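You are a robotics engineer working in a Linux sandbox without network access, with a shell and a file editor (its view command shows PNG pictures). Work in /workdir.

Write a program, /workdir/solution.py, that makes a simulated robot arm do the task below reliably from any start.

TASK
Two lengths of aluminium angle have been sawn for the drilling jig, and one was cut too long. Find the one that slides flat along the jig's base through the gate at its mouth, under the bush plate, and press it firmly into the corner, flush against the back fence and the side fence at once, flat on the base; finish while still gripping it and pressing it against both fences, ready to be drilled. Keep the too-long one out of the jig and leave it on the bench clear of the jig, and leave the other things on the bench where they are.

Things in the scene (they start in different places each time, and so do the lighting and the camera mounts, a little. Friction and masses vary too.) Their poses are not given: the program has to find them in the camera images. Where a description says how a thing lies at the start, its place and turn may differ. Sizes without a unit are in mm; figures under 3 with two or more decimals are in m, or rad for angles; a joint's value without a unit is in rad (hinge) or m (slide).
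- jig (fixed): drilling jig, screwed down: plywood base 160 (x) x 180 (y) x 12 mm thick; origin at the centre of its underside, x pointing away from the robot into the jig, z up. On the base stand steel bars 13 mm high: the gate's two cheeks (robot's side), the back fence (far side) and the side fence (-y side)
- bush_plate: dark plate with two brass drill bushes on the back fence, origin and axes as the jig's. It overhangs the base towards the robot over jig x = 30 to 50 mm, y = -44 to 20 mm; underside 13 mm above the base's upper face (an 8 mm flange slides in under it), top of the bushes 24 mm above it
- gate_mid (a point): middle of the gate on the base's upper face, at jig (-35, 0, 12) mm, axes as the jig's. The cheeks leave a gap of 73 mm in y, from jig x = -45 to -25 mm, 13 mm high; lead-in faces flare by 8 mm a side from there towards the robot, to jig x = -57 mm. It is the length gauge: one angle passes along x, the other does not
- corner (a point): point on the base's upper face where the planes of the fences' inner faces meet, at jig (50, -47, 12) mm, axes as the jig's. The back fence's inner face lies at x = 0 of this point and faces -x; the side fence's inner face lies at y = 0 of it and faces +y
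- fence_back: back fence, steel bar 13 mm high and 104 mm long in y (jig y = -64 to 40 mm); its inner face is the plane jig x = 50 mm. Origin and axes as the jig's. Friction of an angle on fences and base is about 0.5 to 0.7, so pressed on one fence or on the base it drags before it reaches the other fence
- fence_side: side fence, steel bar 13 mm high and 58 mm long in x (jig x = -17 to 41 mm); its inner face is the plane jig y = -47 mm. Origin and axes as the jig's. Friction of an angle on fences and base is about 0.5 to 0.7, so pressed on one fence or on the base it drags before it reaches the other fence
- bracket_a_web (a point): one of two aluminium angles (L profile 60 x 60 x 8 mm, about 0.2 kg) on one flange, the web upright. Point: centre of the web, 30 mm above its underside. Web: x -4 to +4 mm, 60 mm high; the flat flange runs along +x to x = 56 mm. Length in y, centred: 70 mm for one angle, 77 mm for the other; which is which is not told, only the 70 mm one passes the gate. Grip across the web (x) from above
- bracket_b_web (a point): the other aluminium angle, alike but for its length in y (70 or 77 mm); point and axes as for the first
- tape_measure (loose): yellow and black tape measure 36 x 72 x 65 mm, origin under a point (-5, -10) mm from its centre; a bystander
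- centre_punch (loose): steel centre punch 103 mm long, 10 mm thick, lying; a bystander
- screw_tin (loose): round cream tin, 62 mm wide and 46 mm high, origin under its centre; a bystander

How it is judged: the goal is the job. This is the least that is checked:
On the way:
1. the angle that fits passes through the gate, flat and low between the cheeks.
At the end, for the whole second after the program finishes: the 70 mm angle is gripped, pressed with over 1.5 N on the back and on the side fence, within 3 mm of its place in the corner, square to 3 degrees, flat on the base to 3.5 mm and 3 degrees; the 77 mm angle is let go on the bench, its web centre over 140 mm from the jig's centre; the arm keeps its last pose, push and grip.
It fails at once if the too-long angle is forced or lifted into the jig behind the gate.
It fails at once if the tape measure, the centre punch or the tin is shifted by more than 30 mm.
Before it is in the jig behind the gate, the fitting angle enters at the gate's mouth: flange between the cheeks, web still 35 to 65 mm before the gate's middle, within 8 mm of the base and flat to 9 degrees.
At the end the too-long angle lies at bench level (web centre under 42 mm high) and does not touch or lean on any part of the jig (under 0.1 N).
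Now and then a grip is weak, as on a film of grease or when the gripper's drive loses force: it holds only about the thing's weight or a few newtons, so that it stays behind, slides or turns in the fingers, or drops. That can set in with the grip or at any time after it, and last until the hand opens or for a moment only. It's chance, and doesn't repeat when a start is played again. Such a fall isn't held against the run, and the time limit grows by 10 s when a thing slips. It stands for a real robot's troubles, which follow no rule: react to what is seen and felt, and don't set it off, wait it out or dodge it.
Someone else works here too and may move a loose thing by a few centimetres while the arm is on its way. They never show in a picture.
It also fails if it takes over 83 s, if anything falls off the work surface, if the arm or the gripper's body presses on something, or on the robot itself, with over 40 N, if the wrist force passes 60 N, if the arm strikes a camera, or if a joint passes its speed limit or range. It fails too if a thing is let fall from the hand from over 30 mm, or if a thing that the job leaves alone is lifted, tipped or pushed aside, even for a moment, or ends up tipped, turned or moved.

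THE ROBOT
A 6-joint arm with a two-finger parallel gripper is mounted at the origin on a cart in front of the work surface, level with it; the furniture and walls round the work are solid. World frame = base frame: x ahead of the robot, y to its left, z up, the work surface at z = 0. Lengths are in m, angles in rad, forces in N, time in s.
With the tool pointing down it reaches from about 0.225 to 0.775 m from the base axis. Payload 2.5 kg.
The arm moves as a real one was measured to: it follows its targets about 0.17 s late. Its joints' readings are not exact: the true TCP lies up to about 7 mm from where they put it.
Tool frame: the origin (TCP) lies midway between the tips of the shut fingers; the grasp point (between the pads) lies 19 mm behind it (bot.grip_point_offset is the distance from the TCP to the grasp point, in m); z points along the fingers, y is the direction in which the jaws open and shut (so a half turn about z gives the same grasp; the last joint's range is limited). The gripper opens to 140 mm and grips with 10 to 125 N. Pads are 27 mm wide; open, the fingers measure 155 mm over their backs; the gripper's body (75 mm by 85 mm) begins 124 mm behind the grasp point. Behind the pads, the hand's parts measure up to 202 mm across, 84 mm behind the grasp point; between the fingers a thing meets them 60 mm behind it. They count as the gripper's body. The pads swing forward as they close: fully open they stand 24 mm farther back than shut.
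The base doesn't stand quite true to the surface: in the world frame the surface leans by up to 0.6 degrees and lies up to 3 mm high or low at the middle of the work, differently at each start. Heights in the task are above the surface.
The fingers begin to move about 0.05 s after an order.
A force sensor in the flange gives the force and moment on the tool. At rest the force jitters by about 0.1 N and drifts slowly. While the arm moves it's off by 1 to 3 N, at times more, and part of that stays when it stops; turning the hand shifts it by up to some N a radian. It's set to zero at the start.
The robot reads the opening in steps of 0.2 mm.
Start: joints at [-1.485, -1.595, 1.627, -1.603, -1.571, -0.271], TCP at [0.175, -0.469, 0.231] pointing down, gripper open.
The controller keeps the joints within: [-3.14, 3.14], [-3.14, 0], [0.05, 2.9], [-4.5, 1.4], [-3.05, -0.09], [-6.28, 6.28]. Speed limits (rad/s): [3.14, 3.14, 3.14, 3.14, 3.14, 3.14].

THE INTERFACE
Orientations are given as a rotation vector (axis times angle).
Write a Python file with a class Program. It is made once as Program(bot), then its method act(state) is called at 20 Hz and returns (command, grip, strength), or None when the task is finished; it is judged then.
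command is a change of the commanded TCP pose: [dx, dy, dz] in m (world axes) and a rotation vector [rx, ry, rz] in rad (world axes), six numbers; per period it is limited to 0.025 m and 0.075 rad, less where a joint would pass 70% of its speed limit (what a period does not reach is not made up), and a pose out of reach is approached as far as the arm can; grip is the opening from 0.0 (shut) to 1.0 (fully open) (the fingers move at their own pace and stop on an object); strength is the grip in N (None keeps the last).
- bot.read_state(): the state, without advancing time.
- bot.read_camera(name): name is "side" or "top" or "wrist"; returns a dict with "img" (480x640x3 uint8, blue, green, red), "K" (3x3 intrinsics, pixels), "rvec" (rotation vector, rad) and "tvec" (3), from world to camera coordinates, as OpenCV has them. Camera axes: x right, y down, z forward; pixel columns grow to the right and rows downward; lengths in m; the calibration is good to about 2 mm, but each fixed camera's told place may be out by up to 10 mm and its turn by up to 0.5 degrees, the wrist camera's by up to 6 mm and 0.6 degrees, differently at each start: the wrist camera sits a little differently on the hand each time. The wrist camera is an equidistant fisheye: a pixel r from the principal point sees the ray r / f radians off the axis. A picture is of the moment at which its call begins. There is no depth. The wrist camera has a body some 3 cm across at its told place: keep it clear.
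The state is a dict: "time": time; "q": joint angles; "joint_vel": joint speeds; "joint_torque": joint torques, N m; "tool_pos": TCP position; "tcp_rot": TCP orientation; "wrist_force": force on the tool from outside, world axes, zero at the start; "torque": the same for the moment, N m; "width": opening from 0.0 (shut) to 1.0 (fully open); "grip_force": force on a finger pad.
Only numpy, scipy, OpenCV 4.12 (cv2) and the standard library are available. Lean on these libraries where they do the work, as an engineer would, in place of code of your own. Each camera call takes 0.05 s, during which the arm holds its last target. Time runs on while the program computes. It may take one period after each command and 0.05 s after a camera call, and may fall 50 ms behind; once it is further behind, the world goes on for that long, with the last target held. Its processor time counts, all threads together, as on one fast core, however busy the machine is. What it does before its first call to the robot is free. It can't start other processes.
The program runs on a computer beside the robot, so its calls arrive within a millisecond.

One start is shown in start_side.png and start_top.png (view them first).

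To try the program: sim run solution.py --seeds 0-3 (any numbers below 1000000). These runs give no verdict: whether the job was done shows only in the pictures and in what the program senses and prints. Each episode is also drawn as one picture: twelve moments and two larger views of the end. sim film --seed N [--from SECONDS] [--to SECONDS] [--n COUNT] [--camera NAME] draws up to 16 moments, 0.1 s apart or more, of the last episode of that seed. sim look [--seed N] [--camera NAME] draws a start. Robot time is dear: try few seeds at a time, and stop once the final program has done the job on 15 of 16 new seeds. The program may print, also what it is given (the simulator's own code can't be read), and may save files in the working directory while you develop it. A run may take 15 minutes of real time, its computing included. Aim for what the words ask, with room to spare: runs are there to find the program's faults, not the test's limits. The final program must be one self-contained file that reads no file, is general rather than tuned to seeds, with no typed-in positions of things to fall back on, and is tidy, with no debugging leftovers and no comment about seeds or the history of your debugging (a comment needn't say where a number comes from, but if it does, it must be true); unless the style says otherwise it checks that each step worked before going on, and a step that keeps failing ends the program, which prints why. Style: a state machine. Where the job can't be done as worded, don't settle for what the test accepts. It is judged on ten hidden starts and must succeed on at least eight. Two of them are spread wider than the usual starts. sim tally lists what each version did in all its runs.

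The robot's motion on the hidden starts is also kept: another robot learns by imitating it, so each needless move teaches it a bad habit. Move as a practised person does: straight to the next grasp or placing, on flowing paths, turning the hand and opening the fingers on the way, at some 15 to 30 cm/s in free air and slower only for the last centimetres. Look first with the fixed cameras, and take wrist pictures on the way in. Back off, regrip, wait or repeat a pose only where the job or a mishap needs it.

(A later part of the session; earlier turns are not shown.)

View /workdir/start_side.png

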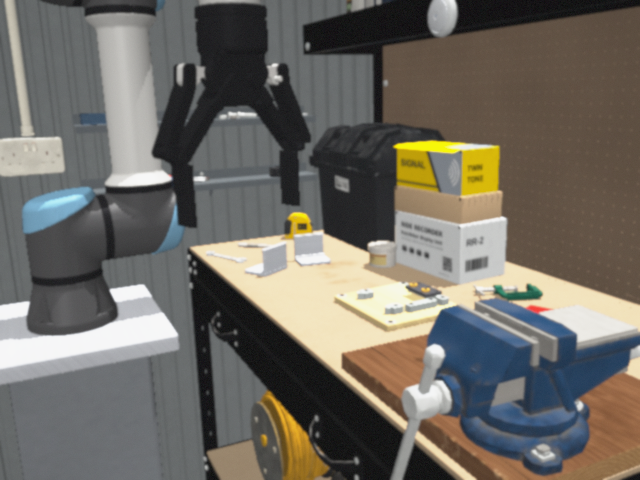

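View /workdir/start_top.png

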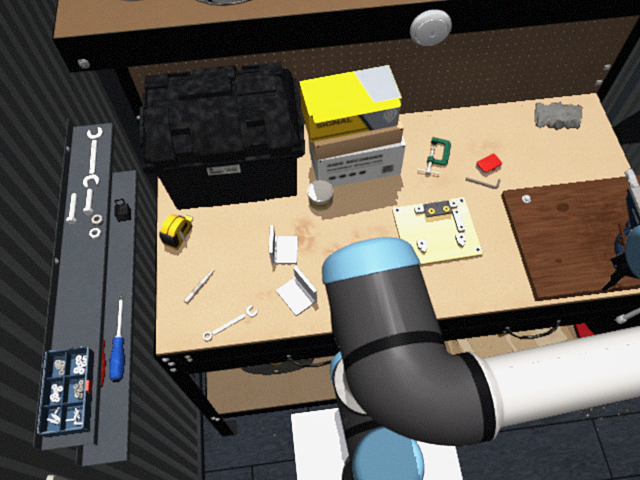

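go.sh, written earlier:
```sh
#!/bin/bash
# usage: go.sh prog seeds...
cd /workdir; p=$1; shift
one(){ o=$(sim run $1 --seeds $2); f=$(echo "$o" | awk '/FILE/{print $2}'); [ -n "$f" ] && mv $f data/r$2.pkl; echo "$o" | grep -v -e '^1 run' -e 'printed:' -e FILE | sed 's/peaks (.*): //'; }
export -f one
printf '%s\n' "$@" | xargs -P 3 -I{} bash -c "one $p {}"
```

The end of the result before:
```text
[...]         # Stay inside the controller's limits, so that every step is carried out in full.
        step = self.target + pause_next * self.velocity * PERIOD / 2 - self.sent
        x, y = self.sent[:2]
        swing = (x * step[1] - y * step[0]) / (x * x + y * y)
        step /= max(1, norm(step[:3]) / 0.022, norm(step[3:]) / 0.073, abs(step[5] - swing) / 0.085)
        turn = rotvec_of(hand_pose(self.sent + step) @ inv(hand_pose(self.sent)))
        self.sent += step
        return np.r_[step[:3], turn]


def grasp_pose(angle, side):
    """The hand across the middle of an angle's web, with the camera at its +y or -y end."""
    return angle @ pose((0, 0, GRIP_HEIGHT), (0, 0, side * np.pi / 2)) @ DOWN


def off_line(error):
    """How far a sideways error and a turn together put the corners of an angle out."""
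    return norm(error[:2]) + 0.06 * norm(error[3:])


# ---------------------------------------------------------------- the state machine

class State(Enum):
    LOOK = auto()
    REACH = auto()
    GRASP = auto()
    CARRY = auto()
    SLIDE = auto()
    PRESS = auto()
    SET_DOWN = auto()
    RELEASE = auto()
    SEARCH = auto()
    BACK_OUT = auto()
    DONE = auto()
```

```bash
cd /workdir && wc -l solution.py && sim tally | tail -30 && cat dev/go.sh
```

```bash
cd /workdir && sed -n 1,520p solution.py
```

```bash
cd /workdir && sed -n 520,1000p solution.py
```

```text
975 solution.py
versions 1-5: 55 runs
version 6, dev/wrap.py: 9 runs, on seeds 1-2,5,7-9,11,19-20; peak wrist force 64 N, highest fall 0 mm, largest shift of a thing to be left alone 0 mm
version 7, dev/wrap.py: 1 runs, on seeds 19; peak wrist force 20 N, highest fall 0 mm, largest shift of a thing to be left alone 0 mm
version 8, dev/f_drop.py: 1 runs, on seeds 3; peak wrist force 19 N, highest fall 43 mm, largest shift of a thing to be left alone 0 mm
version 9, dev/f_stay.py: 1 runs, on seeds 6; peak wrist force 21 N, highest fall 0 mm, largest shift of a thing to be left alone 0 mm
version 10, dev/f_press.py: 1 runs, on seeds 19; peak wrist force 19 N, highest fall 0 mm, largest shift of a thing to be left alone 0 mm
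version 11, dev/f_slide.py: 1 runs, on seeds 12; peak wrist force 19 N, highest fall 0 mm, largest shift of a thing to be left alone 0 mm
version 12, dev/f_mouth.py: 1 runs, on seeds 10; peak wrist force 36 N, highest fall 3 mm, largest shift of a thing to be left alone 0 mm
version 13, dev/f_blip.py: 1 runs, on seeds 13; peak wrist force 21 N, highest fall 56 mm, largest shift of a thing to be left alone 0 mm
version 14, dev/f_edge.py: 5 runs, on seeds 14,16,22,44; peak wrist force 20 N, highest fall 32 mm, largest shift of a thing to be left alone 0 mm
version 15, dev/wrap.py: 1 runs, on seeds 28; peak wrist force 21 N, highest fall 0 mm, largest shift of a thing to be left alone 0 mm
version 16, dev/f_back.py: 1 runs, on seeds 36; peak wrist force 36 N, highest fall 0 mm, largest shift of a thing to be left alone 0 mm
version 17, dev/f_tilt.py: 2 runs, on seeds 29,43; peak wrist force 20 N, highest fall 0 mm, largest shift of a thing to be left alone 0 mm
The program as it stands hasn't run.
#!/bin/bash
# usage: go.sh prog seeds...
cd /workdir; p=$1; shift
one(){ o=$(sim run $1 --seeds $2); f=$(echo "$o" | awk '/FILE/{print $2}'); [ -n "$f" ] && { rm -rf data/r$2; mv $f data/r$2; }; echo "$o" | grep -v -e '^1 run' -e 'printed:' -e FILE | sed 's/peaks (.*): //'; }
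export -f one
printf '%s\n' "$@" | xargs -P 3 -I{} bash -c "one $p {}"
```

```text
"""Pick the 70 mm angle, slide it through the jig's gate and press it into the corner.

Things are located by fitting their outlines to metal-against-wood edges: first in the fixed
cameras, then in wrist pictures taken on the move. The held angle and the jig are measured in the
same wrist pictures, so the camera's and the arm's errors cancel. Contact is made by force.

    LOOK -> REACH -> GRASP -> CARRY -> SLIDE -> PRESS -> done
    slipping in the air:   SET_DOWN -> RELEASE -> REACH
    slipping on the jig:   RELEASE -> REACH
    dropped or not found:  SEARCH -> REACH
    stuck in the jig:      BACK_OUT -> SLIDE
"""
from collections import Counter, deque
from dataclasses import dataclass
from enum import Enum, auto
from functools import cached_property

import cv2
import numpy as np
from numpy.linalg import inv, norm
from scipy.spatial.transform import Rotation

MM = 1e-3
DEG = np.pi / 180
PERIOD = 0.05

SHORT, LONG = 70 * MM, 77 * MM
WORK_X, WORK_Y = (0.28, 0.70), (-0.46, 0.46)    # the part of the bench that is searched
CAMERA_TIP = np.array([0.10, 0, -0.22])         # the wrist camera's outer side, in the tool frame
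CAMERA_MAX_X = 0.61                             # keeps it off the boxes along the back of the bench

# Places of the angle's origin (under the middle of its web) in the jig's frame.
BASE_TOP = 12 * MM
MOUTH_X = -120 * MM     # flange just short of the lead-ins
IN_GATE_X = -100 * MM   # flange between the cheeks
SUPPORTED_X = -85 * MM  # from here on the angle stands on the base unaided
PAST_GATE_X = -18 * MM  # web clear of the cheeks
CORNER = np.array([-6 * MM, -12 * MM, BASE_TOP])

FULL_OPENING = 140 * MM
GRASP_OPENING = 40 * MM
REGRIP_OPENING = 28 * MM    # fits between the web and the bush plate
LIGHT_GRIP, FIRM_GRIP = 12, 80
GRIP_HEIGHT = 18 * MM       # fingertips above the angle's underside
CLEAR_HEIGHT = 80 * MM      # above everything loose on the bench
LOOK_HEIGHT = 0.22          # of the fingertips, for an overview with the wrist camera
WRIST_RANGE = 0.56          # beyond this the wrist camera cannot tell the two lengths apart

BASE_FORCE = 3.0            # keeps the angle flat on the base
TOUCH_FORCE = 5.0           # more than the base's drag, so it means contact
PRESS_FORCE = 14.0          # on each fence at the end
BLOCKED_FORCE = 18.0


# ---------------------------------------------------------------- poses (4 x 4 matrices)

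def pose(position=(0, 0, 0), rotvec=(0, 0, 0)):
    T = np.eye(4)
    T[:3, :3] = cv2.Rodrigues(np.array(rotvec, float))[0]
    T[:3, 3] = position
    return T


def apply(T, points):
    return points @ T[:3, :3].T + T[:3, 3]


def rotvec_of(T):
    return Rotation.from_matrix(T[:3, :3]).as_rotvec()


def yaw_of(T):
    return np.arctan2(T[1, 0], T[0, 0])


def tilt_of(T):
    return np.arccos(np.clip(T[2, 2], -1, 1))


def levelled(T):
    return pose(T[:3, 3], (0, 0, yaw_of(T)))


def wrap(angle):
    return (angle + np.pi) % (2 * np.pi) - np.pi


def unit(v):
    return v / (norm(v, axis=-1, keepdims=True) + 1e-12)


def limited(v, length):
    return v * min(1, length / (norm(v) + 1e-12))


# ---------------------------------------------------------------- shapes

class Shape:
    """A union of upright convex prisms, each (outline, z0, z1) in mm, sampled along its edges."""

    def __init__(self, prisms, spacing, fewest):
        self.corners, planes, samples = [], [], []
        up = np.array([0.0, 0.0, 1.0])
        for outline, z0, z1 in prisms:
            ring = cv2.convexHull(np.float32(outline))[:, 0].astype(float)
            low, high = (np.c_[ring, np.full(len(ring), z)] * MM for z in (z0, z1))
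            sides = unit(np.cross(np.roll(low, -1, 0) - low, up))
            self.corners.append(np.vstack([low, high]))
            planes.append(np.vstack([np.c_[sides, (sides * low).sum(1)], [*up, z1 * MM], [*-up, -z0 * MM]]))
            for i, side in enumerate(sides):
                j = (i + 1) % len(sides)
                for a, b, other in ((low[i], low[j], -up), (high[i], high[j], up), (low[j], high[j], sides[j])):
                    count = max(fewest, round(norm(b - a) / spacing))
                    samples += [(a + (b - a) * (k + 0.5) / count, unit(b - a), side, other) for k in range(count)]
        self.points, self.tangents, self.face_a, self.face_b = np.array(samples).transpose(1, 0, 2)
        self.planes = np.vstack(planes)
        self.first_plane = np.cumsum([0] + [len(p) for p in planes[:-1]])

    def covers(self, eye, points):
        """Whether the sight lines from the eye through the points meet the shape."""
        normals = self.planes[:, :3]
        rate = (points - eye) @ normals.T
        reach = (self.planes[:, 3] - normals @ eye) / (rate + 1e-15)
        enter = np.maximum.reduceat(np.where(rate < 0, reach, -np.inf), self.first_plane, axis=1)
        leave = np.minimum.reduceat(np.where(rate >= 0, reach, np.inf), self.first_plane, axis=1)
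        return (enter < leave).any(1)

    def outline(self, eye):
        """Points on the silhouette seen from the eye, and their outward directions."""
        sight = self.points - eye
        rim = ((self.face_a * sight).sum(1) < 0) != ((self.face_b * sight).sum(1) < 0)
        points = self.points[rim]
        out = unit(np.cross(self.tangents[rim], sight[rim]))
        out *= np.sign((out * (self.face_a + self.face_b)[rim]).sum(1))[:, None]
        free = ~(self.covers(eye, points + 0.5 * MM * out) | self.covers(eye, points + 2.5 * MM * out))
        return points[free], out[free]


def box(x0, x1, y0, y1, z0, z1):
    return [(x0, y0), (x1, y0), (x1, y1), (x0, y1)], z0, z1


def disc(x, y, radius, z0, z1):
    turn = np.arange(10) * np.pi / 5
    return np.c_[x + radius * np.cos(turn), y + radius * np.sin(turn)], z0, z1


def jig_shape():
    """The jig's metal parts: fences, bush plate, cheeks with their lead-ins, and corner washers."""
    parts = [box(50, 65.6, -64, 40, 12, 25), box(-17, 41, -63, -47, 12, 25), box(30, 65.8, -44, 20, 25, 30.5)]
    for s in (-1, 1):
        parts += [box(-45, -25, s * 36.5, s * 56.5, 12, 25),
                  ([(-45, s * 36.5), (-57, s * 44.5), (-51.5, s * 52.8), (-39.5, s * 44.8)], 12, 25),
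                  disc(68.5, s * 79.8, 8.5, 12, 14.2), disc(-68.5, s * 79.8, 8.5, 12, 14.2)]
    return Shape(parts, 4 * MM, 0)


JIG = jig_shape()
ANGLE = Shape([box(-4, 4, -35, 35, 0, 60), box(4, 56, -35, 35, 0, 8)], 3 * MM, 5)   # the short one
ANGLE_MIDDLE = np.array([15, 0, 20]) * MM
FLANGE_MIDDLE = np.array([26, 0, 0]) * MM
BUSH_PLATE_MIDDLE = np.array([50, -12, 30]) * MM


# ---------------------------------------------------------------- vision

def spread(shift_mm, turn_deg):
    """How far a guessed pose may be out, along and about the shape's own axes."""
    return np.r_[np.array(shift_mm) * MM, np.array(turn_deg) * DEG]


RESTING = spread((20, 20, 6), (0.7, 0.7, 15))
ASKEW = spread((20, 20, 12), (10, 10, 15))
ON_BASE = spread((6, 8, 0.7), (0.4, 0.4, 3))
CLOSED_ON = spread((8, 4, 2), (1, 1, 1.5))
GRIPPED = spread((2, 6, 2), (1, 0.7, 0.7))
SLIPPED = spread((6, 10, 8), (8, 5, 1.5))
EDGE_BIAS = 0.3     # pixels by which metal looks smaller than it is


def tint_and_light(bgr):
    """Yellowness per brightness (high on wood, near zero on metal, alike in shadow), and brightness."""
    light = (bgr[..., 1] + bgr[..., 2]) / 2
    return (light - bgr[..., 0]) / (light + 10), light


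def bench_grid(cell, z):
    X, Y = np.meshgrid(np.arange(*WORK_X, cell), np.arange(*WORK_Y, cell), indexing="ij")
    return np.dstack([X, Y, np.full_like(X, z)])


class View:
    """One picture with its camera model."""

    def __init__(self, picture, fisheye):
        self.image = picture["img"].astype(np.float32)
        self.K = np.array(picture["K"], float)
        self.from_world = pose(np.ravel(picture["tvec"]), np.ravel(picture["rvec"]))
        self.eye = inv(self.from_world)[:3, 3]
        self.fisheye = fisheye

    def project(self, points):
        p = apply(self.from_world, points)
        if self.fisheye:
            r = np.hypot(p[..., 0], p[..., 1]) + 1e-12
            scale = np.arctan2(r, p[..., 2]) / r
        else:
            scale = 1 / p[..., 2]
        return p[..., :2] * (scale * self.K[0, 0])[..., None] + self.K[:2, 2]

    def pixel_size(self, points):
        return norm(points - self.eye, axis=-1) / self.K[0, 0]

    def sample(self, points):
        """Tint and brightness at a 2-D array of world points; black outside the picture."""
        return tint_and_light(cv2.remap(self.image, np.float32(self.project(points)), None, cv2.INTER_LINEAR))

    @cached_property
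    def wood(self):
        """Tint and brightness of the bench in this picture."""
        tint, light = self.sample(bench_grid(0.02, 0))
        wood = (tint > 0.1) & (tint < 0.4) & (light > 70)
        return (np.median(tint[wood]), np.median(light[wood])) if wood.any() else (0.25, 200)

    def metal(self, points):
        """+1 for metal, -1 for wood, 0 for neither: dark, blue or out of the picture."""
        tint, light = self.sample(points)
        known = (light > 0.2 * self.wood[1]) & (tint > -0.12)
        return np.float32(np.clip((0.5 - tint / self.wood[0]) * 4, -1, 1) * known)


def find_edges(view, points, out, reach):
    """Pixels along `out` from each point to a metal-to-wood edge within `reach`, and where there is one."""
    steps = np.arange(-reach - 2, reach + 2.1, 0.5)
    tint, light = view.sample(points[:, None] + out[:, None] * np.outer(view.pixel_size(points), steps)[..., None])
    smooth = cv2.blur(tint, (3, 1))
    inner, outer = smooth[:, :-8], smooth[:, 8:]
    lit = (light[:, :-8] > np.maximum(28, 0.2 * light[:, 8:])) & (light[:, 8:] > 32)
    valid = lit & (outer - inner > 0.08) & (inner < 0.55 * outer) & (inner > -0.15)
    rise = np.where(valid, np.minimum(outer - inner, 0.3) + smooth[:, 5:-3] - smooth[:, 3:-5], 0)
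    best = (rise * (1 - 0.4 * (steps[4:-4] / reach) ** 2)).argmax(1)
    rows = np.arange(len(points))
    # Yellowness itself mixes linearly across an edge, so the area under its step places the edge.
    yellow = (tint * (light + 10))[rows[:, None], best[:, None] + np.arange(9)]
    share = np.clip((yellow - yellow[:, :1]) / np.maximum(yellow[:, -1:] - yellow[:, :1], 1), 0, 1)
    return steps[4:-4][best] + 2.25 - 0.5 * share.sum(1) + EDGE_BIAS, valid[rows, best]


@dataclass
class Fit:
    """A shape's pose in one picture."""
    pose: np.ndarray
    matched: float          # share of the outline that lies on an edge
    bare: float             # share of the outline with wood inside it, which speaks against the pose
    length: float | None    # an angle's length, if it was asked for and both ends were seen

    def holds(self, matched):
        return self.matched > matched and self.bare < 0.12 * self.matched


def fit_shape(view, shape, guess, sigma, reaches=(6, 4, 2, 2), measure=False, covered_by=None):
    """Move a shape's outline onto the picture's edges, by robust least squares.

    sigma: spread of the guess; reaches: search range of each round, in pixels; measure: also fit
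    an angle's length; covered_by: (shape, pose) of a thing whose edges are to be left out."""
    prior = 1 / np.r_[sigma, 5 * MM if measure else 1e-6, 0.25] ** 2
    x = np.zeros(8)     # shift, turn, extra length, and the pixels by which outlines look swollen
    T = guess
    for reach in reaches:
        local, local_out = shape.outline(apply(inv(T), view.eye))
        end = np.sign(local[:, 1]) * np.isclose(np.abs(local[:, 1]), SHORT / 2)
        points = apply(T, local + np.outer(end * x[6] / 2, (0, 1, 0)))
        out = local_out @ T[:3, :3].T
        clear = np.ones(len(points), bool)
        if covered_by:
            back = inv(covered_by[1])
            clear = ~covered_by[0].covers(apply(back, view.eye), apply(back, points + 2 * MM * out))
        offset, found = find_edges(view, points, out, reach)
        found &= clear
        pixel = view.pixel_size(points)[:, None]
        J = np.c_[local_out, np.cross(local, local_out), end * local_out[:, 1] / 2, pixel] / pixel
        error, step = offset - x[7], np.zeros(8)
        for scale in np.geomspace(reach / 2, max(0.4, reach / 8), 4):
            weighted = J.T * found / (1 + ((error - J @ step) / scale) ** 2) ** 2
            step = np.linalg.solve(weighted @ J + np.diag(prior), weighted @ error - prior * x)
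        x += step
        T = guess @ pose(x[:3], x[3:6])
    hits = found * np.exp(-0.5 * ((error - J @ step) / 0.8) ** 2)
    tint, light = view.sample((points - 2.5 * pixel * out)[None])
    bare = clear & (hits < 0.3) & (tint[0] > 0.6 * view.wood[0]) & (light[0] > 0.33 * view.wood[1])
    both_ends = all(hits[(end == side) & (side * local_out[:, 1] > 0.5)].sum() > 5 for side in (-1, 1))
    count = max(clear.sum(), len(clear) / 2)
    return Fit(T, hits.sum() / count, bare.sum() / count, SHORT + x[6] if measure and both_ends else None)


def metal_spots(view, count, near=None, radius=None):
    """Places on the bench with a lump of metal and wood round it, best first."""
    cell = 5 * MM
    grid = bench_grid(cell, 0.02)
    seen = view.metal(grid)
    core = cv2.GaussianBlur(seen, (0, 0), 0.012 / cell)
    score = np.where(core > -0.1, core - cv2.GaussianBlur(seen, (0, 0), 0.04 / cell), 0)
    peaks = (score > 0.3) & (score == cv2.dilate(score, np.ones((15, 15), np.uint8)))
    peaks &= np.pad(np.ones(np.subtract(peaks.shape, 6), bool), 3)     # not what reaches in from outside
    if near is not None:
        peaks &= norm(grid[..., :2] - near[:2], axis=-1) < radius
    return grid[peaks][np.argsort(-score[peaks])[:count]]


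def guess_poses(view, shape, anchor, spot, within, yaws, count):
    """Resting poses, with the shape's point `anchor` `within` reach of `spot`, whose silhouettes match best."""
    cell = 3 * MM
    play = round(within / cell)
    half = int(max(norm(c - anchor, axis=1).max() for c in shape.corners) / cell) + 6
    ahead = (spot - view.eye) * (anchor[2] - view.eye[2]) / (spot[2] - view.eye[2])
    right = unit(np.cross(view.from_world[1, :3], ahead))
    axes = np.array([right, np.cross(unit(ahead), right)])
    ticks = np.arange(-half - play, half + play + 1) * cell
    seen = view.metal(view.eye + ahead + np.dstack(np.meshgrid(ticks, ticks)) @ axes)
    poses, scores = [], []
    for yaw in yaws:
        T = pose(view.eye + ahead, (0, 0, yaw)) @ pose(-anchor)
        mask = np.zeros((2 * half + 1,) * 2, np.uint8)
        for corners in shape.corners:
            rays = apply(T, corners) - view.eye
            flat = (rays * (ahead @ ahead / (rays @ ahead))[:, None]) @ axes.T / cell + half
            cv2.fillConvexPoly(mask, cv2.convexHull(np.int32(flat * 16)), 1, shift=4)
        template = 2 * np.float32(mask) - cv2.dilate(mask, np.ones((7, 7), np.uint8))
        _, score, _, where = cv2.minMaxLoc(cv2.matchTemplate(seen, template, cv2.TM_CCORR))
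        ray = ahead + (np.array(where) - play) * cell @ axes
        T[:3, 3] += ray * ahead[2] / ray[2] - ahead
        poses.append(T)
        scores.append(score / np.abs(template).sum())
    scores = np.array(scores)
    good = scores > max(0.35, 0.8 * scores.max())
    peaks = np.flatnonzero(good & (scores >= np.roll(scores, 1)) & (scores >= np.roll(scores, -1)))
    return [poses[i] for i in peaks[np.argsort(-scores[peaks])[:count]]]


def find_angles(view, spots, sigma=RESTING):
    """The angles that stand at any of the spots, best seen first."""
    fits = [fit_shape(view, ANGLE, guess, sigma, (8, 5, 3, 2, 2), measure=True) for spot in spots
            for guess in guess_poses(view, ANGLE, ANGLE_MIDDLE, spot, 0.033, np.arange(0, 360, 15) * DEG, 3)]
    angles = []
    for fit in sorted(fits, key=lambda f: -f.matched):
        plausible = fit.length is None or SHORT - 5 * MM < fit.length < LONG + 4 * MM
        if fit.holds(0.68) and plausible and all(apart(fit.pose, a.pose) > 0.05 for a in angles):
            angles.append(fit)
    return angles


def short_one(angles):
    """The short angle among those found, or None. Two are best told apart by comparing them."""
    angles = [fit for fit in angles if fit.length is not None]
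    pair = sorted(angles[:2], key=lambda fit: fit.length)
    if len(pair) == 2 and pair[1].length - pair[0].length > (LONG - SHORT) / 2:
        return pair[0]
    return next((fit for fit in angles if fit.length < (SHORT + LONG) / 2), None)


def find_jig(view, spots):
    """The jig's pose, if its bush plate is near one of the spots."""
    for spot in spots:
        for guess in guess_poses(view, JIG, BUSH_PLATE_MIDDLE, spot, 0.066, np.arange(-60, 61, 6) * DEG, 1):
            fit = fit_shape(view, JIG, guess, RESTING)
            if fit.matched > 0.45:
                return fit.pose
    return None


def apart(a, b):
    """Distance between two angles on the bench."""
    return norm((apply(a, FLANGE_MIDDLE) - apply(b, FLANGE_MIDDLE))[:2])


class FreeSpace:
    """Which parts of the bench were bare when last seen."""
    CELL = 5 * MM

    def __init__(self):
        self.grid = bench_grid(self.CELL, 0)
        self.bare = np.zeros(self.grid.shape[:2], np.uint8)

    def update(self, view):
        tint, light = view.sample(self.grid)
        seen = light > 0.4 * view.wood[1]
        self.bare[seen] = np.abs(tint / view.wood[0] - 1.1)[seen] < 0.55

    def nearest(self, point, jig):
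        """The nearest place off the jig with room for an angle's flange, or None."""
        off_jig = (np.abs(apply(inv(jig), self.grid)[..., :2]) > (0.08, 0.09)).any(-1)
        room = cv2.distanceTransform(np.pad(self.bare * off_jig, 1), cv2.DIST_L2, 5)[1:-1, 1:-1] * self.CELL
        places = self.grid[(room > 0.058) & (self.grid[..., 0] < CAMERA_MAX_X - 0.08)]
        return places[norm(places[:, :2] - point[:2], axis=1).argmin()] if len(places) else None


# ---------------------------------------------------------------- motion

DOWN = pose(rotvec=(np.pi, 0, 0))


def hand_pose(c):
    """The hand's pose from its coordinates: x, y, z, tilt about x and y, yaw."""
    return pose(c[:3], (c[3], c[4], 0)) @ pose(rotvec=(0, 0, c[5])) @ DOWN


def braking(time_to_go):
    """Share of full speed from which a move still ends gently at its goal."""
    ramp, tail = 0.45, 0.1
    return min(1, (np.sqrt(2 * time_to_go * ramp + tail ** 2) - tail) / ramp)


class Arm:
    """Turns wanted velocities into smooth commands, and keeps track of the commanded pose."""
    SPEED, CLIMB, TURN = 0.27, 0.18, 1.12
    MAX_YAW = 5.2       # keeps the last joint within its range
    MIN_RADIUS = 0.33   # keeps the hand away from the arm's own base

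    def __init__(self, state):
        self.forces = deque(maxlen=5)
        self.sense(state)
        self.target = self.coordinates(self.hand, 0)    # where the hand should be by now
        self.sent = self.target.copy()                  # where it has been told to be
        self.velocity, self.wanted = np.zeros(6), np.zeros(6)
        self.clock = self.time - PERIOD
        self.opening, self.strength = self.width, FIRM_GRIP
        self.zero_force()

    def sense(self, state):
        self.time = state["time"]
        self.hand = pose(state["tool_pos"], state["tcp_rot"])
        self.width = state["width"] * FULL_OPENING
        self.grip_force = state["grip_force"]
        self.forces.append(np.array(state["wrist_force"]))

    def zero_force(self):
        self.offset = np.mean(self.forces, axis=0)

    @property
    def force(self):
        return (self.forces[-1] + self.forces[-2]) / 2 - self.offset

    @staticmethod
    def coordinates(T, near_yaw):
        up = -T[:3, 2]
        tilt = unit(np.array([-up[1], up[0], 0])) * np.arccos(np.clip(up[2], -1, 1))
        yaw = yaw_of(pose(rotvec=-tilt) @ T)
        return np.r_[T[:3, 3], tilt[:2], near_yaw + wrap(yaw - near_yaw)]

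    def error(self, goal):
        """What is left to command to reach a hand pose."""
        goal = self.coordinates(goal, self.target[5])
        if abs(goal[5]) > self.MAX_YAW:
            goal[5] -= np.copysign(2 * np.pi, goal[5])
        return goal - self.target

    def miss(self, goal):
        """How far the fingertips and a held angle really are from where a hand pose puts them."""
        gap = inv(self.hand) @ goal
        return norm(gap[:3, 3]) + 0.05 * norm(rotvec_of(gap))

    def steer(self, error, pace=1.0, climb=CLIMB):
        """Head for a goal: sideways and turning in step with each other, and up or down on its own."""
        here, way = self.target[:2], unit(error[:2])
        if 0 < -here @ way < norm(error[:2]):       # bow the path round the base
            closest = here - (here @ way) * way
            error = error + np.r_[unit(closest) * 2 * max(0, self.MIN_RADIUS - norm(closest)), 0, 0, 0, 0]
        across = max(norm(error[:2]) / self.SPEED, norm(error[3:]) / self.TURN, 1e-9)
        self.wanted = error / across * min(pace, braking(across))
        self.wanted[2] = np.sign(error[2]) * min(climb, self.CLIMB * braking(abs(error[2]) / self.CLIMB))

    def stop_here(self, axes=slice(None)):
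        """Take back what has been commanded but not yet reached."""
        self.target[axes] = self.coordinates(self.hand, self.target[5])[axes]
        self.velocity[axes] = 0

    def command(self, now, pause_next):
        """This period's step. A picture holds the arm for a period: half is made up before, half after."""
        dt = np.clip(now - self.clock, PERIOD, 2 * PERIOD)
        self.clock = now
        change = self.wanted - self.velocity
        self.velocity += np.r_[limited(change[:2], 0.7 * dt), limited(change[2], 0.7 * dt),
                               limited(change[3:], 3.0 * dt)]
        self.target += self.velocity * dt
        self.wanted = np.zeros(6)
        # Stay inside the controller's limits, so that every step is carried out in full.
        step = self.target + pause_next * self.velocity * PERIOD / 2 - self.sent
        x, y = self.sent[:2]
        swing = (x * step[1] - y * step[0]) / (x * x + y * y)
        step /= max(1, norm(step[:3]) / 0.022, norm(step[3:]) / 0.073, abs(step[5] - swing) / 0.085)
        turn = rotvec_of(hand_pose(self.sent + step) @ inv(hand_pose(self.sent)))
        self.sent += step
        return np.r_[step[:3], turn]


def grasp_pose(angle, side):
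    """The hand across the middle of an angle's web, with the camera at its +y or -y end."""
    return angle @ pose((0, 0, GRIP_HEIGHT), (0, 0, side * np.pi / 2)) @ DOWN


def off_line(error):
    """How far a sideways error and a turn together put the corners of an angle out."""
    return norm(error[:2]) + 0.06 * norm(error[3:])


# ---------------------------------------------------------------- the state machine

class State(Enum):
    LOOK = auto()
    REACH = auto()
    GRASP = auto()
    CARRY = auto()
    SLIDE = auto()
    PRESS = auto()
    SET_DOWN = auto()
    RELEASE = auto()
    SEARCH = auto()
    BACK_OUT = auto()
    DONE = auto()
```

```text


class GiveUp(Exception):
    """A step keeps failing."""


class Program:
    """Each state is a method that runs once a period and returns the next state, or None to stay."""
    PICTURE_INTERVAL = 0.24
    STATE_TIMEOUT = 14
    MAX_RETRIES = 8

    def __init__(self, bot):
        cv2.setNumThreads(1)
        self.bot = bot
        self.arm = None
        self.state, self.entered_at, self.fresh = State.LOOK, 0, True
        self.retries = Counter()
        self.pictured_at = -np.inf
        self.free = FreeSpace()
        self.jig = None             # the jig's pose
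        self.jig_seen_at = -np.inf
        self.angle = None           # the wanted angle's pose while it is not held
        self.angle_seen_at = -np.inf
        self.lengths = []           # its length, as measured in wrist pictures
        self.disturbed = False      # the angle has slipped or fallen, so it may not lie flat
        self.entered = False        # it has gone in by the gate's mouth
        self.side = 1               # which end of the angle the camera is at
        self.jaw_offset = 0         # where the wrist camera sees the middle between the fingers, in tool y
        self.held = None            # the angle's pose in the hand
        self.gripped_as = None      # and that pose when the fingers closed
        self.held_matched = 0       # how well it was seen in the last picture
        self.picked_at = None       # where it stood when it was gripped
        # Progress within a state.
        self.clear = False                          # CARRY
        self.landed = self.slipped = False          # SLIDE
        self.give = 0
        self.on_side = self.on_back = False         # PRESS
        self.firm_since = np.inf
        self.place = None                           # SET_DOWN

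    def act(self, state):
        self.arm = self.arm or Arm(state)
        self.arm.sense(state)
        try:
            while following := getattr(self, self.state.name.lower())():
                self.state, self.entered_at, self.fresh = following, self.arm.time, True
                if following is State.DONE:
                    return None
            self.fresh = False
            if self.elapsed > self.STATE_TIMEOUT:
                raise GiveUp("it does not come to an end")
        except GiveUp as why:
            print(f"giving up in {self.state.name}: {why}")
            return None
        now = self.bot.read_state()["time"]
        command = self.arm.command(now, pause_next=now + PERIOD - self.pictured_at >= self.PICTURE_INTERVAL)
        return command, self.arm.opening / FULL_OPENING, self.arm.strength

    @property
    def elapsed(self):
        return self.arm.time - self.entered_at

    def retry(self, trouble, state):
        print(f"{self.arm.time:.1f} s, {self.state.name}: {trouble}")
        self.retries[trouble] += 1
        if self.retries[trouble] > self.MAX_RETRIES:
            raise GiveUp(f"{trouble}, time after time")
        return state

    # ------------------------------------------------------------ seeing

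    def picture(self, camera):
        return View(self.bot.read_camera(camera), fisheye=camera == "wrist")

    def wrist_picture(self, interval=PICTURE_INTERVAL):
        """A wrist picture if one is due, else None."""
        if self.arm.time - self.pictured_at < interval:
            return None
        self.pictured_at = self.arm.time
        return self.picture("wrist")

    def fit_angle(self, view, guess, sigma, reaches, measure=False):
        return fit_shape(view, ANGLE, guess, sigma, reaches, measure, None if self.jig is None else (JIG, self.jig))

    def track_jig(self, view, angle=None):
        """Refine the jig's pose, or look for it if it is not where it was thought to be."""
        if self.jig is None:
            self.jig = find_jig(view, metal_spots(view, 4))
            return
        recent = self.arm.time - self.jig_seen_at < 1
        fit = fit_shape(view, JIG, levelled(self.jig), RESTING, (4, 2, 2) if recent else (14, 8, 4, 2, 2),
                        covered_by=None if angle is None else (ANGLE, angle))
        if fit.matched > 0.45:
            self.jig, self.jig_seen_at = fit.pose, self.arm.time
        elif fit.matched < 0.25 and not recent:
            found = find_jig(view, metal_spots(view, 1, apply(self.jig, BUSH_PLATE_MIDDLE), 0.07))
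            self.jig = self.jig if found is None else found

    def track_angle(self, view):
        """Follow the wanted angle where it stands, and find it again if it has been moved."""
        if norm(view.eye - self.angle[:3, 3]) > WRIST_RANGE:
            return
        reaches = (10, 5, 3, 2, 2)
        if self.entered and self.on_base(self.angle):
            fit = self.fit_angle(view, self.angle, ON_BASE, reaches)
        else:
            fit = self.fit_angle(view, levelled(self.angle), RESTING, reaches, measure=not self.disturbed)
        if self.disturbed:
            askew = self.fit_angle(view, self.angle, ASKEW, reaches)
            fit = askew if askew.matched > 1.2 * fit.matched else fit
        least = 0.22 if self.arm.time - self.angle_seen_at < 0.6 else 0.6    # the fingers hide much of it
        if not fit.holds(0.6 if self.arm.hand[2, 3] > CLEAR_HEIGHT else least):
            fit = self.find_short(view, metal_spots(view, 2, self.angle[:3, 3], 0.14)) or fit
        if not fit.holds(least):
            return
        self.angle, self.angle_seen_at = fit.pose, self.arm.time
        if fit.length is not None:
            self.lengths.append(fit.length)

    def find_short(self, view, spots):
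        if view.fisheye:
            spots = [spot for spot in spots if norm(spot - view.eye) < WRIST_RANGE]
        return short_one(find_angles(view, spots, ASKEW if self.disturbed else RESTING))

    def track_held(self, view):
        """Measure the angle in the hand. Returns whether it has slipped since it was gripped."""
        gripped = self.arm.hand @ self.gripped_as
        fit = self.fit_angle(view, gripped, GRIPPED, (8, 4, 2))
        if not fit.holds(max(0.2, 0.8 * self.held_matched)):
            by_the_tip = gripped @ pose((0, 0, GRIP_HEIGHT), (0, 7 * DEG, 0)) @ pose((0, 0, -56 * MM))
            guesses = [self.carried, by_the_tip] + [gripped @ pose((0, 0, -z * MM)) for z in (10, 22, 34)]
            moved = max((self.fit_angle(view, guess, SLIPPED, (10, 6, 3, 2)) for guess in guesses),
                        key=lambda f: f.matched - f.bare)
            fit = moved if moved.matched - moved.bare > fit.matched - fit.bare + 0.08 else fit
        self.held_matched = fit.matched if fit.holds(0.2) else 0
        if not self.held_matched:
            return fit.bare > 0.1
        self.held = inv(self.arm.hand) @ fit.pose
        slip = inv(self.gripped_as) @ self.held
        return norm(slip[:3, 3]) > 3.5 * MM or norm(rotvec_of(slip)) > 3 * DEG

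    def watch_hand(self):
        """Take a wrist picture when due, for the held angle and the jig. Returns whether the grip fails."""
        slipped = False
        if view := self.wrist_picture():
            slipped = self.track_held(view)
            self.track_jig(view, self.carried)
        return slipped or self.arm.grip_force < 0.7 * FIRM_GRIP

    @property
    def carried(self):
        return self.arm.hand @ self.held

    @property
    def hand_empty(self):
        return self.arm.width < 1.5 * MM

    def on_base(self, angle):
        """Whether an angle stands squarely on the jig's base, in the gate or behind it."""
        if self.jig is None:
            return False
        place = inv(self.jig) @ angle
        x, y, z = place[:3, 3]
        return (SUPPORTED_X - 5 * MM < x < 10 * MM and abs(y) < 25 * MM and z < BASE_TOP + 7 * MM
                and norm(rotvec_of(place)) < 12 * DEG)

    def opening_for(self, angle):
        return REGRIP_OPENING if self.on_base(angle) else GRASP_OPENING

    def hand_for(self, angle):
        """The hand pose that brings the held angle to a pose; upright, unless the angle hangs askew."""
        goal = angle @ inv(self.held)
        if tilt_of(goal @ DOWN) < 2.5 * DEG:
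            goal = levelled(goal) @ DOWN
            goal[:3, 3] = angle[:3, 3] - goal[:3, :3] @ self.held[:3, 3]
        return goal

    def choose_side(self):
        """Of the two ways to grip, the one that is the smaller turn away and keeps the camera clear."""
        arm = self.arm
        x, y = arm.target[:2]
        swing = np.arctan2(self.angle[1, 3], self.angle[0, 3]) - np.arctan2(y, x)

        def cost(side):
            goal = grasp_pose(self.angle, side)
            camera_x = apply(goal, CAMERA_TIP)[0]
            return abs(arm.error(goal)[5] - swing) + 200 * max(0, camera_x - CAMERA_MAX_X)
        self.side = min((1, -1), key=cost)

    # ------------------------------------------------------------ the job

    def look(self):
        """Find the jig and the short angle with the fixed cameras."""
        top = self.picture("top")
        spots = metal_spots(top, 8)
        self.free.update(top)
        self.jig = find_jig(top, spots)
        if self.jig is not None:
            spots = [spot for spot in spots if norm(spot - self.jig[:3, 3]) > 0.1]
        angles = find_angles(top, spots)
        wanted = short_one(angles)
        if wanted is None:      # the arm hides it from above: take the one that is not known to be long
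            side = self.picture("side")
            wanted = next((fit for fit in find_angles(side, metal_spots(side, 8))
                           if all(apart(fit.pose, seen.pose) > 0.09 for seen in angles if seen.length)), None)
        if wanted is None:
            return self.retry("the short angle is not in sight", State.SEARCH)
        self.angle = wanted.pose
        return State.REACH

    def reach(self):
        """Fly to the angle and come down round its web, following it with the wrist camera."""
        arm = self.arm
        if self.fresh:
            self.choose_side()
        if view := self.wrist_picture():
            was = self.angle
            self.track_angle(view)
            if abs(wrap(yaw_of(self.angle) - yaw_of(was))) > 30 * DEG:
                self.choose_side()
            if not self.disturbed:
                self.free.update(view)
            self.track_jig(view, self.angle)
        if len(self.lengths) >= 2 and np.median(self.lengths[-5:]) > (SHORT + LONG) / 2:
            self.angle, self.lengths = None, []
            return self.retry("this angle is the long one", State.SEARCH)

        goal = grasp_pose(self.angle if tilt_of(self.angle) > 3 * DEG else levelled(self.angle), self.side)
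        goal = goal @ pose((0, -self.jaw_offset, 0))
        error = arm.error(goal)
        aside, height = off_line(error), -error[2]
        lift = min(np.interp(aside, (0.006, 0.018, 0.04, 0.45), (0, 0.066, 0.07, LOOK_HEIGHT)), max(height, 0.07))
        if arm.time - self.angle_seen_at > 0.8 or not self.lengths:     # no coming down blind
            lift = max(lift, 0.12)
            if aside < 0.005 and arm.time - max(self.angle_seen_at, self.entered_at) > 2:
                return self.retry("the angle is not where it was", State.SEARCH)
        error[2] += lift
        arm.steer(error, pace=1 if aside < 0.02 else np.interp(height, (0.04, 0.06), (0, 1)))
        arm.opening = self.opening_for(self.angle)
        if arm.hand[2, 3] > goal[2, 3] + CLEAR_HEIGHT:
            arm.zero_force()
        elif arm.force[2] > BLOCKED_FORCE:
            arm.stop_here()
            return self.retry("the fingers came down on something", State.SEARCH)
        if lift == 0 and arm.miss(goal) < 3 * MM and self.angle_seen_at >= self.entered_at:
            return State.GRASP

    def grasp(self):
        """Close lightly on the web, giving way if it cannot move; tighten; see how it sits in the hand."""
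        arm = self.arm
        if self.fresh:
            arm.opening, arm.strength = 0, LIGHT_GRIP
        self.held = inv(arm.hand) @ self.angle
        arm.wanted[:3] = 0.6 * MM * (arm.force - limited(arm.force, 6))
        if self.hand_empty:
            return self.retry("the fingers closed on nothing", State.SEARCH)
        if arm.width < 10 * MM and norm(arm.force) < 10:
            arm.strength = FIRM_GRIP
        if arm.grip_force < 0.8 * FIRM_GRIP:
            return self.retry("the grip does not tighten", State.RELEASE) if self.elapsed > 1.5 else None
        fit = self.fit_angle(self.wrist_picture(0), self.angle, CLOSED_ON, (16, 10, 6, 3, 2))
        if not fit.holds(0.2):
            return self.retry("the angle is not seen in the hand", State.RELEASE)
        self.held = self.gripped_as = inv(arm.hand) @ fit.pose
        self.held_matched, self.picked_at = fit.matched, fit.pose
        self.jaw_offset = apply(self.held, np.array([0, 0, GRIP_HEIGHT]))[1]
        self.entered &= self.on_base(fit.pose)
        if not self.entered:
            return State.BACK_OUT if self.on_base(fit.pose) else State.CARRY
        return State.PRESS if norm((self.in_jig(arm.hand) - CORNER)[:2]) < 4 * MM else State.SLIDE

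    def carry(self):
        """Lift the angle clear, turn it on the way, and bring it down just above the gate's mouth."""
        arm = self.arm
        if self.jig is None:
            raise GiveUp("the jig has not been found")
        slipping = self.watch_hand()
        if self.hand_empty:
            return self.lose_angle()
        if slipping:
            return self.retry("the angle slips", State.SET_DOWN)
        goal = self.hand_for(self.jig @ pose((MOUTH_X, 0, BASE_TOP + 2 * MM)))
        error = arm.error(goal)
        top = CLEAR_HEIGHT - BASE_TOP
        self.clear = error[2] + top < 0.02 or (self.clear and not self.fresh)
        lift = top
        if self.clear and arm.time - self.jig_seen_at < 1:
            lift = np.interp(off_line(error), (0.002, 0.012, 0.05), (0, top / 2, top))
        error[2] += lift
        arm.steer(error, pace=1 if self.clear else np.interp(error[2], (0.02, 0.05), (1, 0)))
        if arm.hand[2, 3] > goal[2, 3] + 4 * MM or lift > 0:
            arm.zero_force()
        elif arm.miss(goal) < 2.5 * MM or arm.force[2] > TOUCH_FORCE:
            return State.SLIDE

    def in_jig(self, hand):
        """Where a hand pose puts the held angle, in the jig's frame."""
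        return (inv(self.jig) @ hand @ self.held)[:3, 3]

    def move_on_base(self, along, across, down):
        """Set the wanted velocity in the jig's axes, and keep the angle square to them."""
        self.arm.wanted[:3] = self.jig[:3, :3] @ (along, across, -down)
        turn = wrap(yaw_of(self.jig) - yaw_of(hand_pose(self.arm.target) @ self.held))
        self.arm.wanted[5] = np.clip(2 * turn, -0.15, 0.15)

    def slide(self):
        """Land the angle on the base and slide it through the gate to just short of the corner."""
        arm = self.arm
        if self.fresh:
            self.landed, self.slipped, self.give = self.entered, False, 0
        self.slipped |= self.watch_hand()
        if self.hand_empty:
            return self.lose_angle()
        now, led = self.in_jig(arm.hand), self.in_jig(hand_pose(arm.target))
        force = arm.force @ self.jig[:3, :3]
        self.entered |= now[0] > SUPPORTED_X
        if self.slipped and self.entered:
            return self.retry("the angle slips", State.RELEASE)
        if max(-force[0], abs(force[1])) > BLOCKED_FORCE:
            return self.retry("the angle is stuck", State.BACK_OUT)
        if not self.landed and (force[2] > 0.7 * BASE_FORCE or self.slipped or led[2] < BASE_TOP - 7 * MM):
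            self.landed = True
            arm.stop_here(axes=2)
        down = 0.2 * MM * (BASE_FORCE - force[2]) if self.landed else 7 * MM

        self.give += 0.4 * MM * PERIOD * (force[1] - np.clip(force[1], -3, 3))  # yield to a cheek
        goal = CORNER[:2] + (-1.5 * MM, 1 * MM)
        way = goal - led[:2]
        if led[0] < PAST_GATE_X:
            way[1] = self.give - led[1]
        pace = np.interp(led[0], (IN_GATE_X - 4 * MM, IN_GATE_X + 4 * MM), (0.045, 0.09)) if self.landed else 0.02
        along = min(pace, 3.5 * way[0])
        self.move_on_base(along, np.clip(4.5 * way[1], -0.04, 0.04), down)
        if self.landed and norm(goal - led[:2]) < 1.5 * MM:
            return State.PRESS

    def press(self):
        """Touch the side fence, run along it to the back fence, then press on both and check."""
        arm = self.arm
        if self.fresh:
            self.on_side = self.on_back = False
            self.firm_since = np.inf
        slipped = self.watch_hand()
        if self.hand_empty:
            return self.lose_angle()
        place = inv(self.jig) @ self.carried
        off = place[:3, 3] - CORNER
        if slipped or max(off[0], -off[1]) > 4 * MM:        # the hand has gone on without the angle
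            return self.retry("the angle slips", State.RELEASE)
        force = arm.force @ self.jig[:3, :3] * (-1, 1, 1)   # from the back fence, side fence and base
        self.on_side |= force[1] > 0.8 * TOUCH_FORCE
        self.on_back |= self.on_side and force[0] > 0.75 * PRESS_FORCE
        lacking = (PRESS_FORCE if self.on_side else 2,
                   PRESS_FORCE if self.on_back else TOUCH_FORCE, BASE_FORCE) - force
        speed = lacking * (0.45 * MM, 0.5 * MM, 0.2 * MM)
        if not self.on_side:
            speed[1] = 4 * MM
        self.move_on_base(speed[0], -speed[1], speed[2])

        firm = self.on_back and np.abs(lacking[:2]).max() < 3
        self.firm_since = min(self.firm_since, arm.time) if firm else np.inf
        if self.pictured_at == arm.time and arm.time - self.firm_since > 0.15:
            turned = abs(yaw_of(place))
            if norm(off[:2]) > 3 * MM or off[2] > 3.5 * MM or turned > 2 * DEG or tilt_of(place) > 3 * DEG:
                return self.retry("the angle does not sit in the corner", State.RELEASE)
            print(f"seated with {force[0]:.0f} N on the back fence and {force[1]:.0f} N on the side fence, "
                  f"{norm(off[:2]) / MM:.1f} mm and {norm(rotvec_of(place)) / DEG:.1f} degrees off")
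            return State.DONE
        if self.elapsed > 6:
            return self.retry("the push does not build up", State.RELEASE)

    # ------------------------------------------------------------ mishaps

    def lose_angle(self):
        self.angle, self.disturbed = self.carried, True
        return self.retry("the angle is out of the hand", State.SEARCH)

    def set_down(self):
        """Put a slipping angle on the nearest bare part of the bench."""
        arm = self.arm
        if self.fresh:
            ahead = apply(hand_pose(arm.target + 0.2 * arm.velocity) @ self.held, FLANGE_MIDDLE)
            self.place = apply(self.picked_at, FLANGE_MIDDLE)
            spot = self.free.nearest(ahead, self.jig)
            if spot is not None and norm((spot - ahead)[:2]) + 0.01 < norm((self.place - ahead)[:2]):
                self.place = np.r_[spot[:2], min(self.place, self.jig[:3, 3], key=lambda p: norm(p - spot))[2]]
            if arm.velocity[2] < 0:
                arm.stop_here(axes=2)
        if view := self.wrist_picture(0.14):
            self.track_held(view)
        if self.hand_empty:
            return self.lose_angle()
        led = hand_pose(arm.target) @ self.held
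        error = np.r_[self.place - apply(led, FLANGE_MIDDLE), 0, 0, 0]
        aside = off_line(error)
        # Unseen, it may hang as low as by the very top of its web.
        lowest = apply(led, np.vstack(ANGLE.corners))[:, 2].min() if self.held_matched else arm.target[2] - 0.065
        height, hand_height = lowest - self.place[2], arm.target[2] - self.place[2]
        error[2] = GRIP_HEIGHT - 6 * MM - hand_height if aside < 0.02 else 0
        arm.steer(error, climb=np.interp(height, (0.006, 0.04), (0.012, Arm.CLIMB)))
        left = (height if self.held_matched else hand_height - GRIP_HEIGHT) + arm.hand[2, 3] - arm.target[2]
        if (left < 0 and aside < 0.005) or (height < 0.02 and arm.force[2] > 8):
            return State.RELEASE

    def release(self):
        """Let go of the angle where it stands, to grip it afresh."""
        arm = self.arm
        if self.fresh:
            arm.stop_here()
            self.angle, self.disturbed = self.carried, True
        if self.elapsed > 0.15:
            arm.opening = self.opening_for(self.angle)
        if arm.opening > 0 and arm.width > arm.opening - 2 * MM:
            self.angle_seen_at = arm.time - PERIOD if self.held_matched else -np.inf
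            self.pictured_at = -np.inf
            return State.REACH

    def search(self):
        """Rise over where the short angle should be, and look for it with the wrist and top cameras."""
        arm = self.arm
        place = (np.mean(WORK_X), np.mean(WORK_Y)) if self.angle is None else self.angle[:2, 3]
        error = np.r_[np.r_[place, LOOK_HEIGHT] - arm.target[:3], -arm.target[3:5], 0]
        arm.steer(error, pace=np.interp(arm.target[2], (CLEAR_HEIGHT, 0.11), (0, 1)))
        view = self.wrist_picture() if arm.hand[2, 3] > CLEAR_HEIGHT else None
        if view is None:
            return None
        self.track_jig(view)
        wanted = self.find_short(view, metal_spots(view, 4))
        if wanted is None and norm(error) < 0.01:
            top = self.picture("top")
            wanted = self.find_short(top, metal_spots(top, 7))
            if wanted is None:
                self.angle = None
                return self.retry("the short angle is not in sight", None)
        if wanted is not None:
            self.angle, self.angle_seen_at = wanted.pose, arm.time
            return State.REACH

    def back_out(self):
        """Draw the angle back to the mouth along the middle of the gate, to enter again."""
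        arm = self.arm
        if self.fresh:
            arm.stop_here()
        self.watch_hand()
        if self.hand_empty:
            return self.lose_angle()
        led = self.in_jig(hand_pose(arm.target))
        way = (MOUTH_X, 0, BASE_TOP + 2 * MM) - led
        along = np.clip(3.5 * way[0], -0.06, 0.06) if abs(way[1]) < 3 * MM else 0
        self.move_on_base(along, np.clip(3 * way[1], -0.03, 0.03), -3 * way[2])
        if norm(arm.force) > 2 * BLOCKED_FORCE:
            raise GiveUp("the angle is jammed in the jig")
        if norm(way) < 2 * MM:
            self.entered = False
            return State.SLIDE
```

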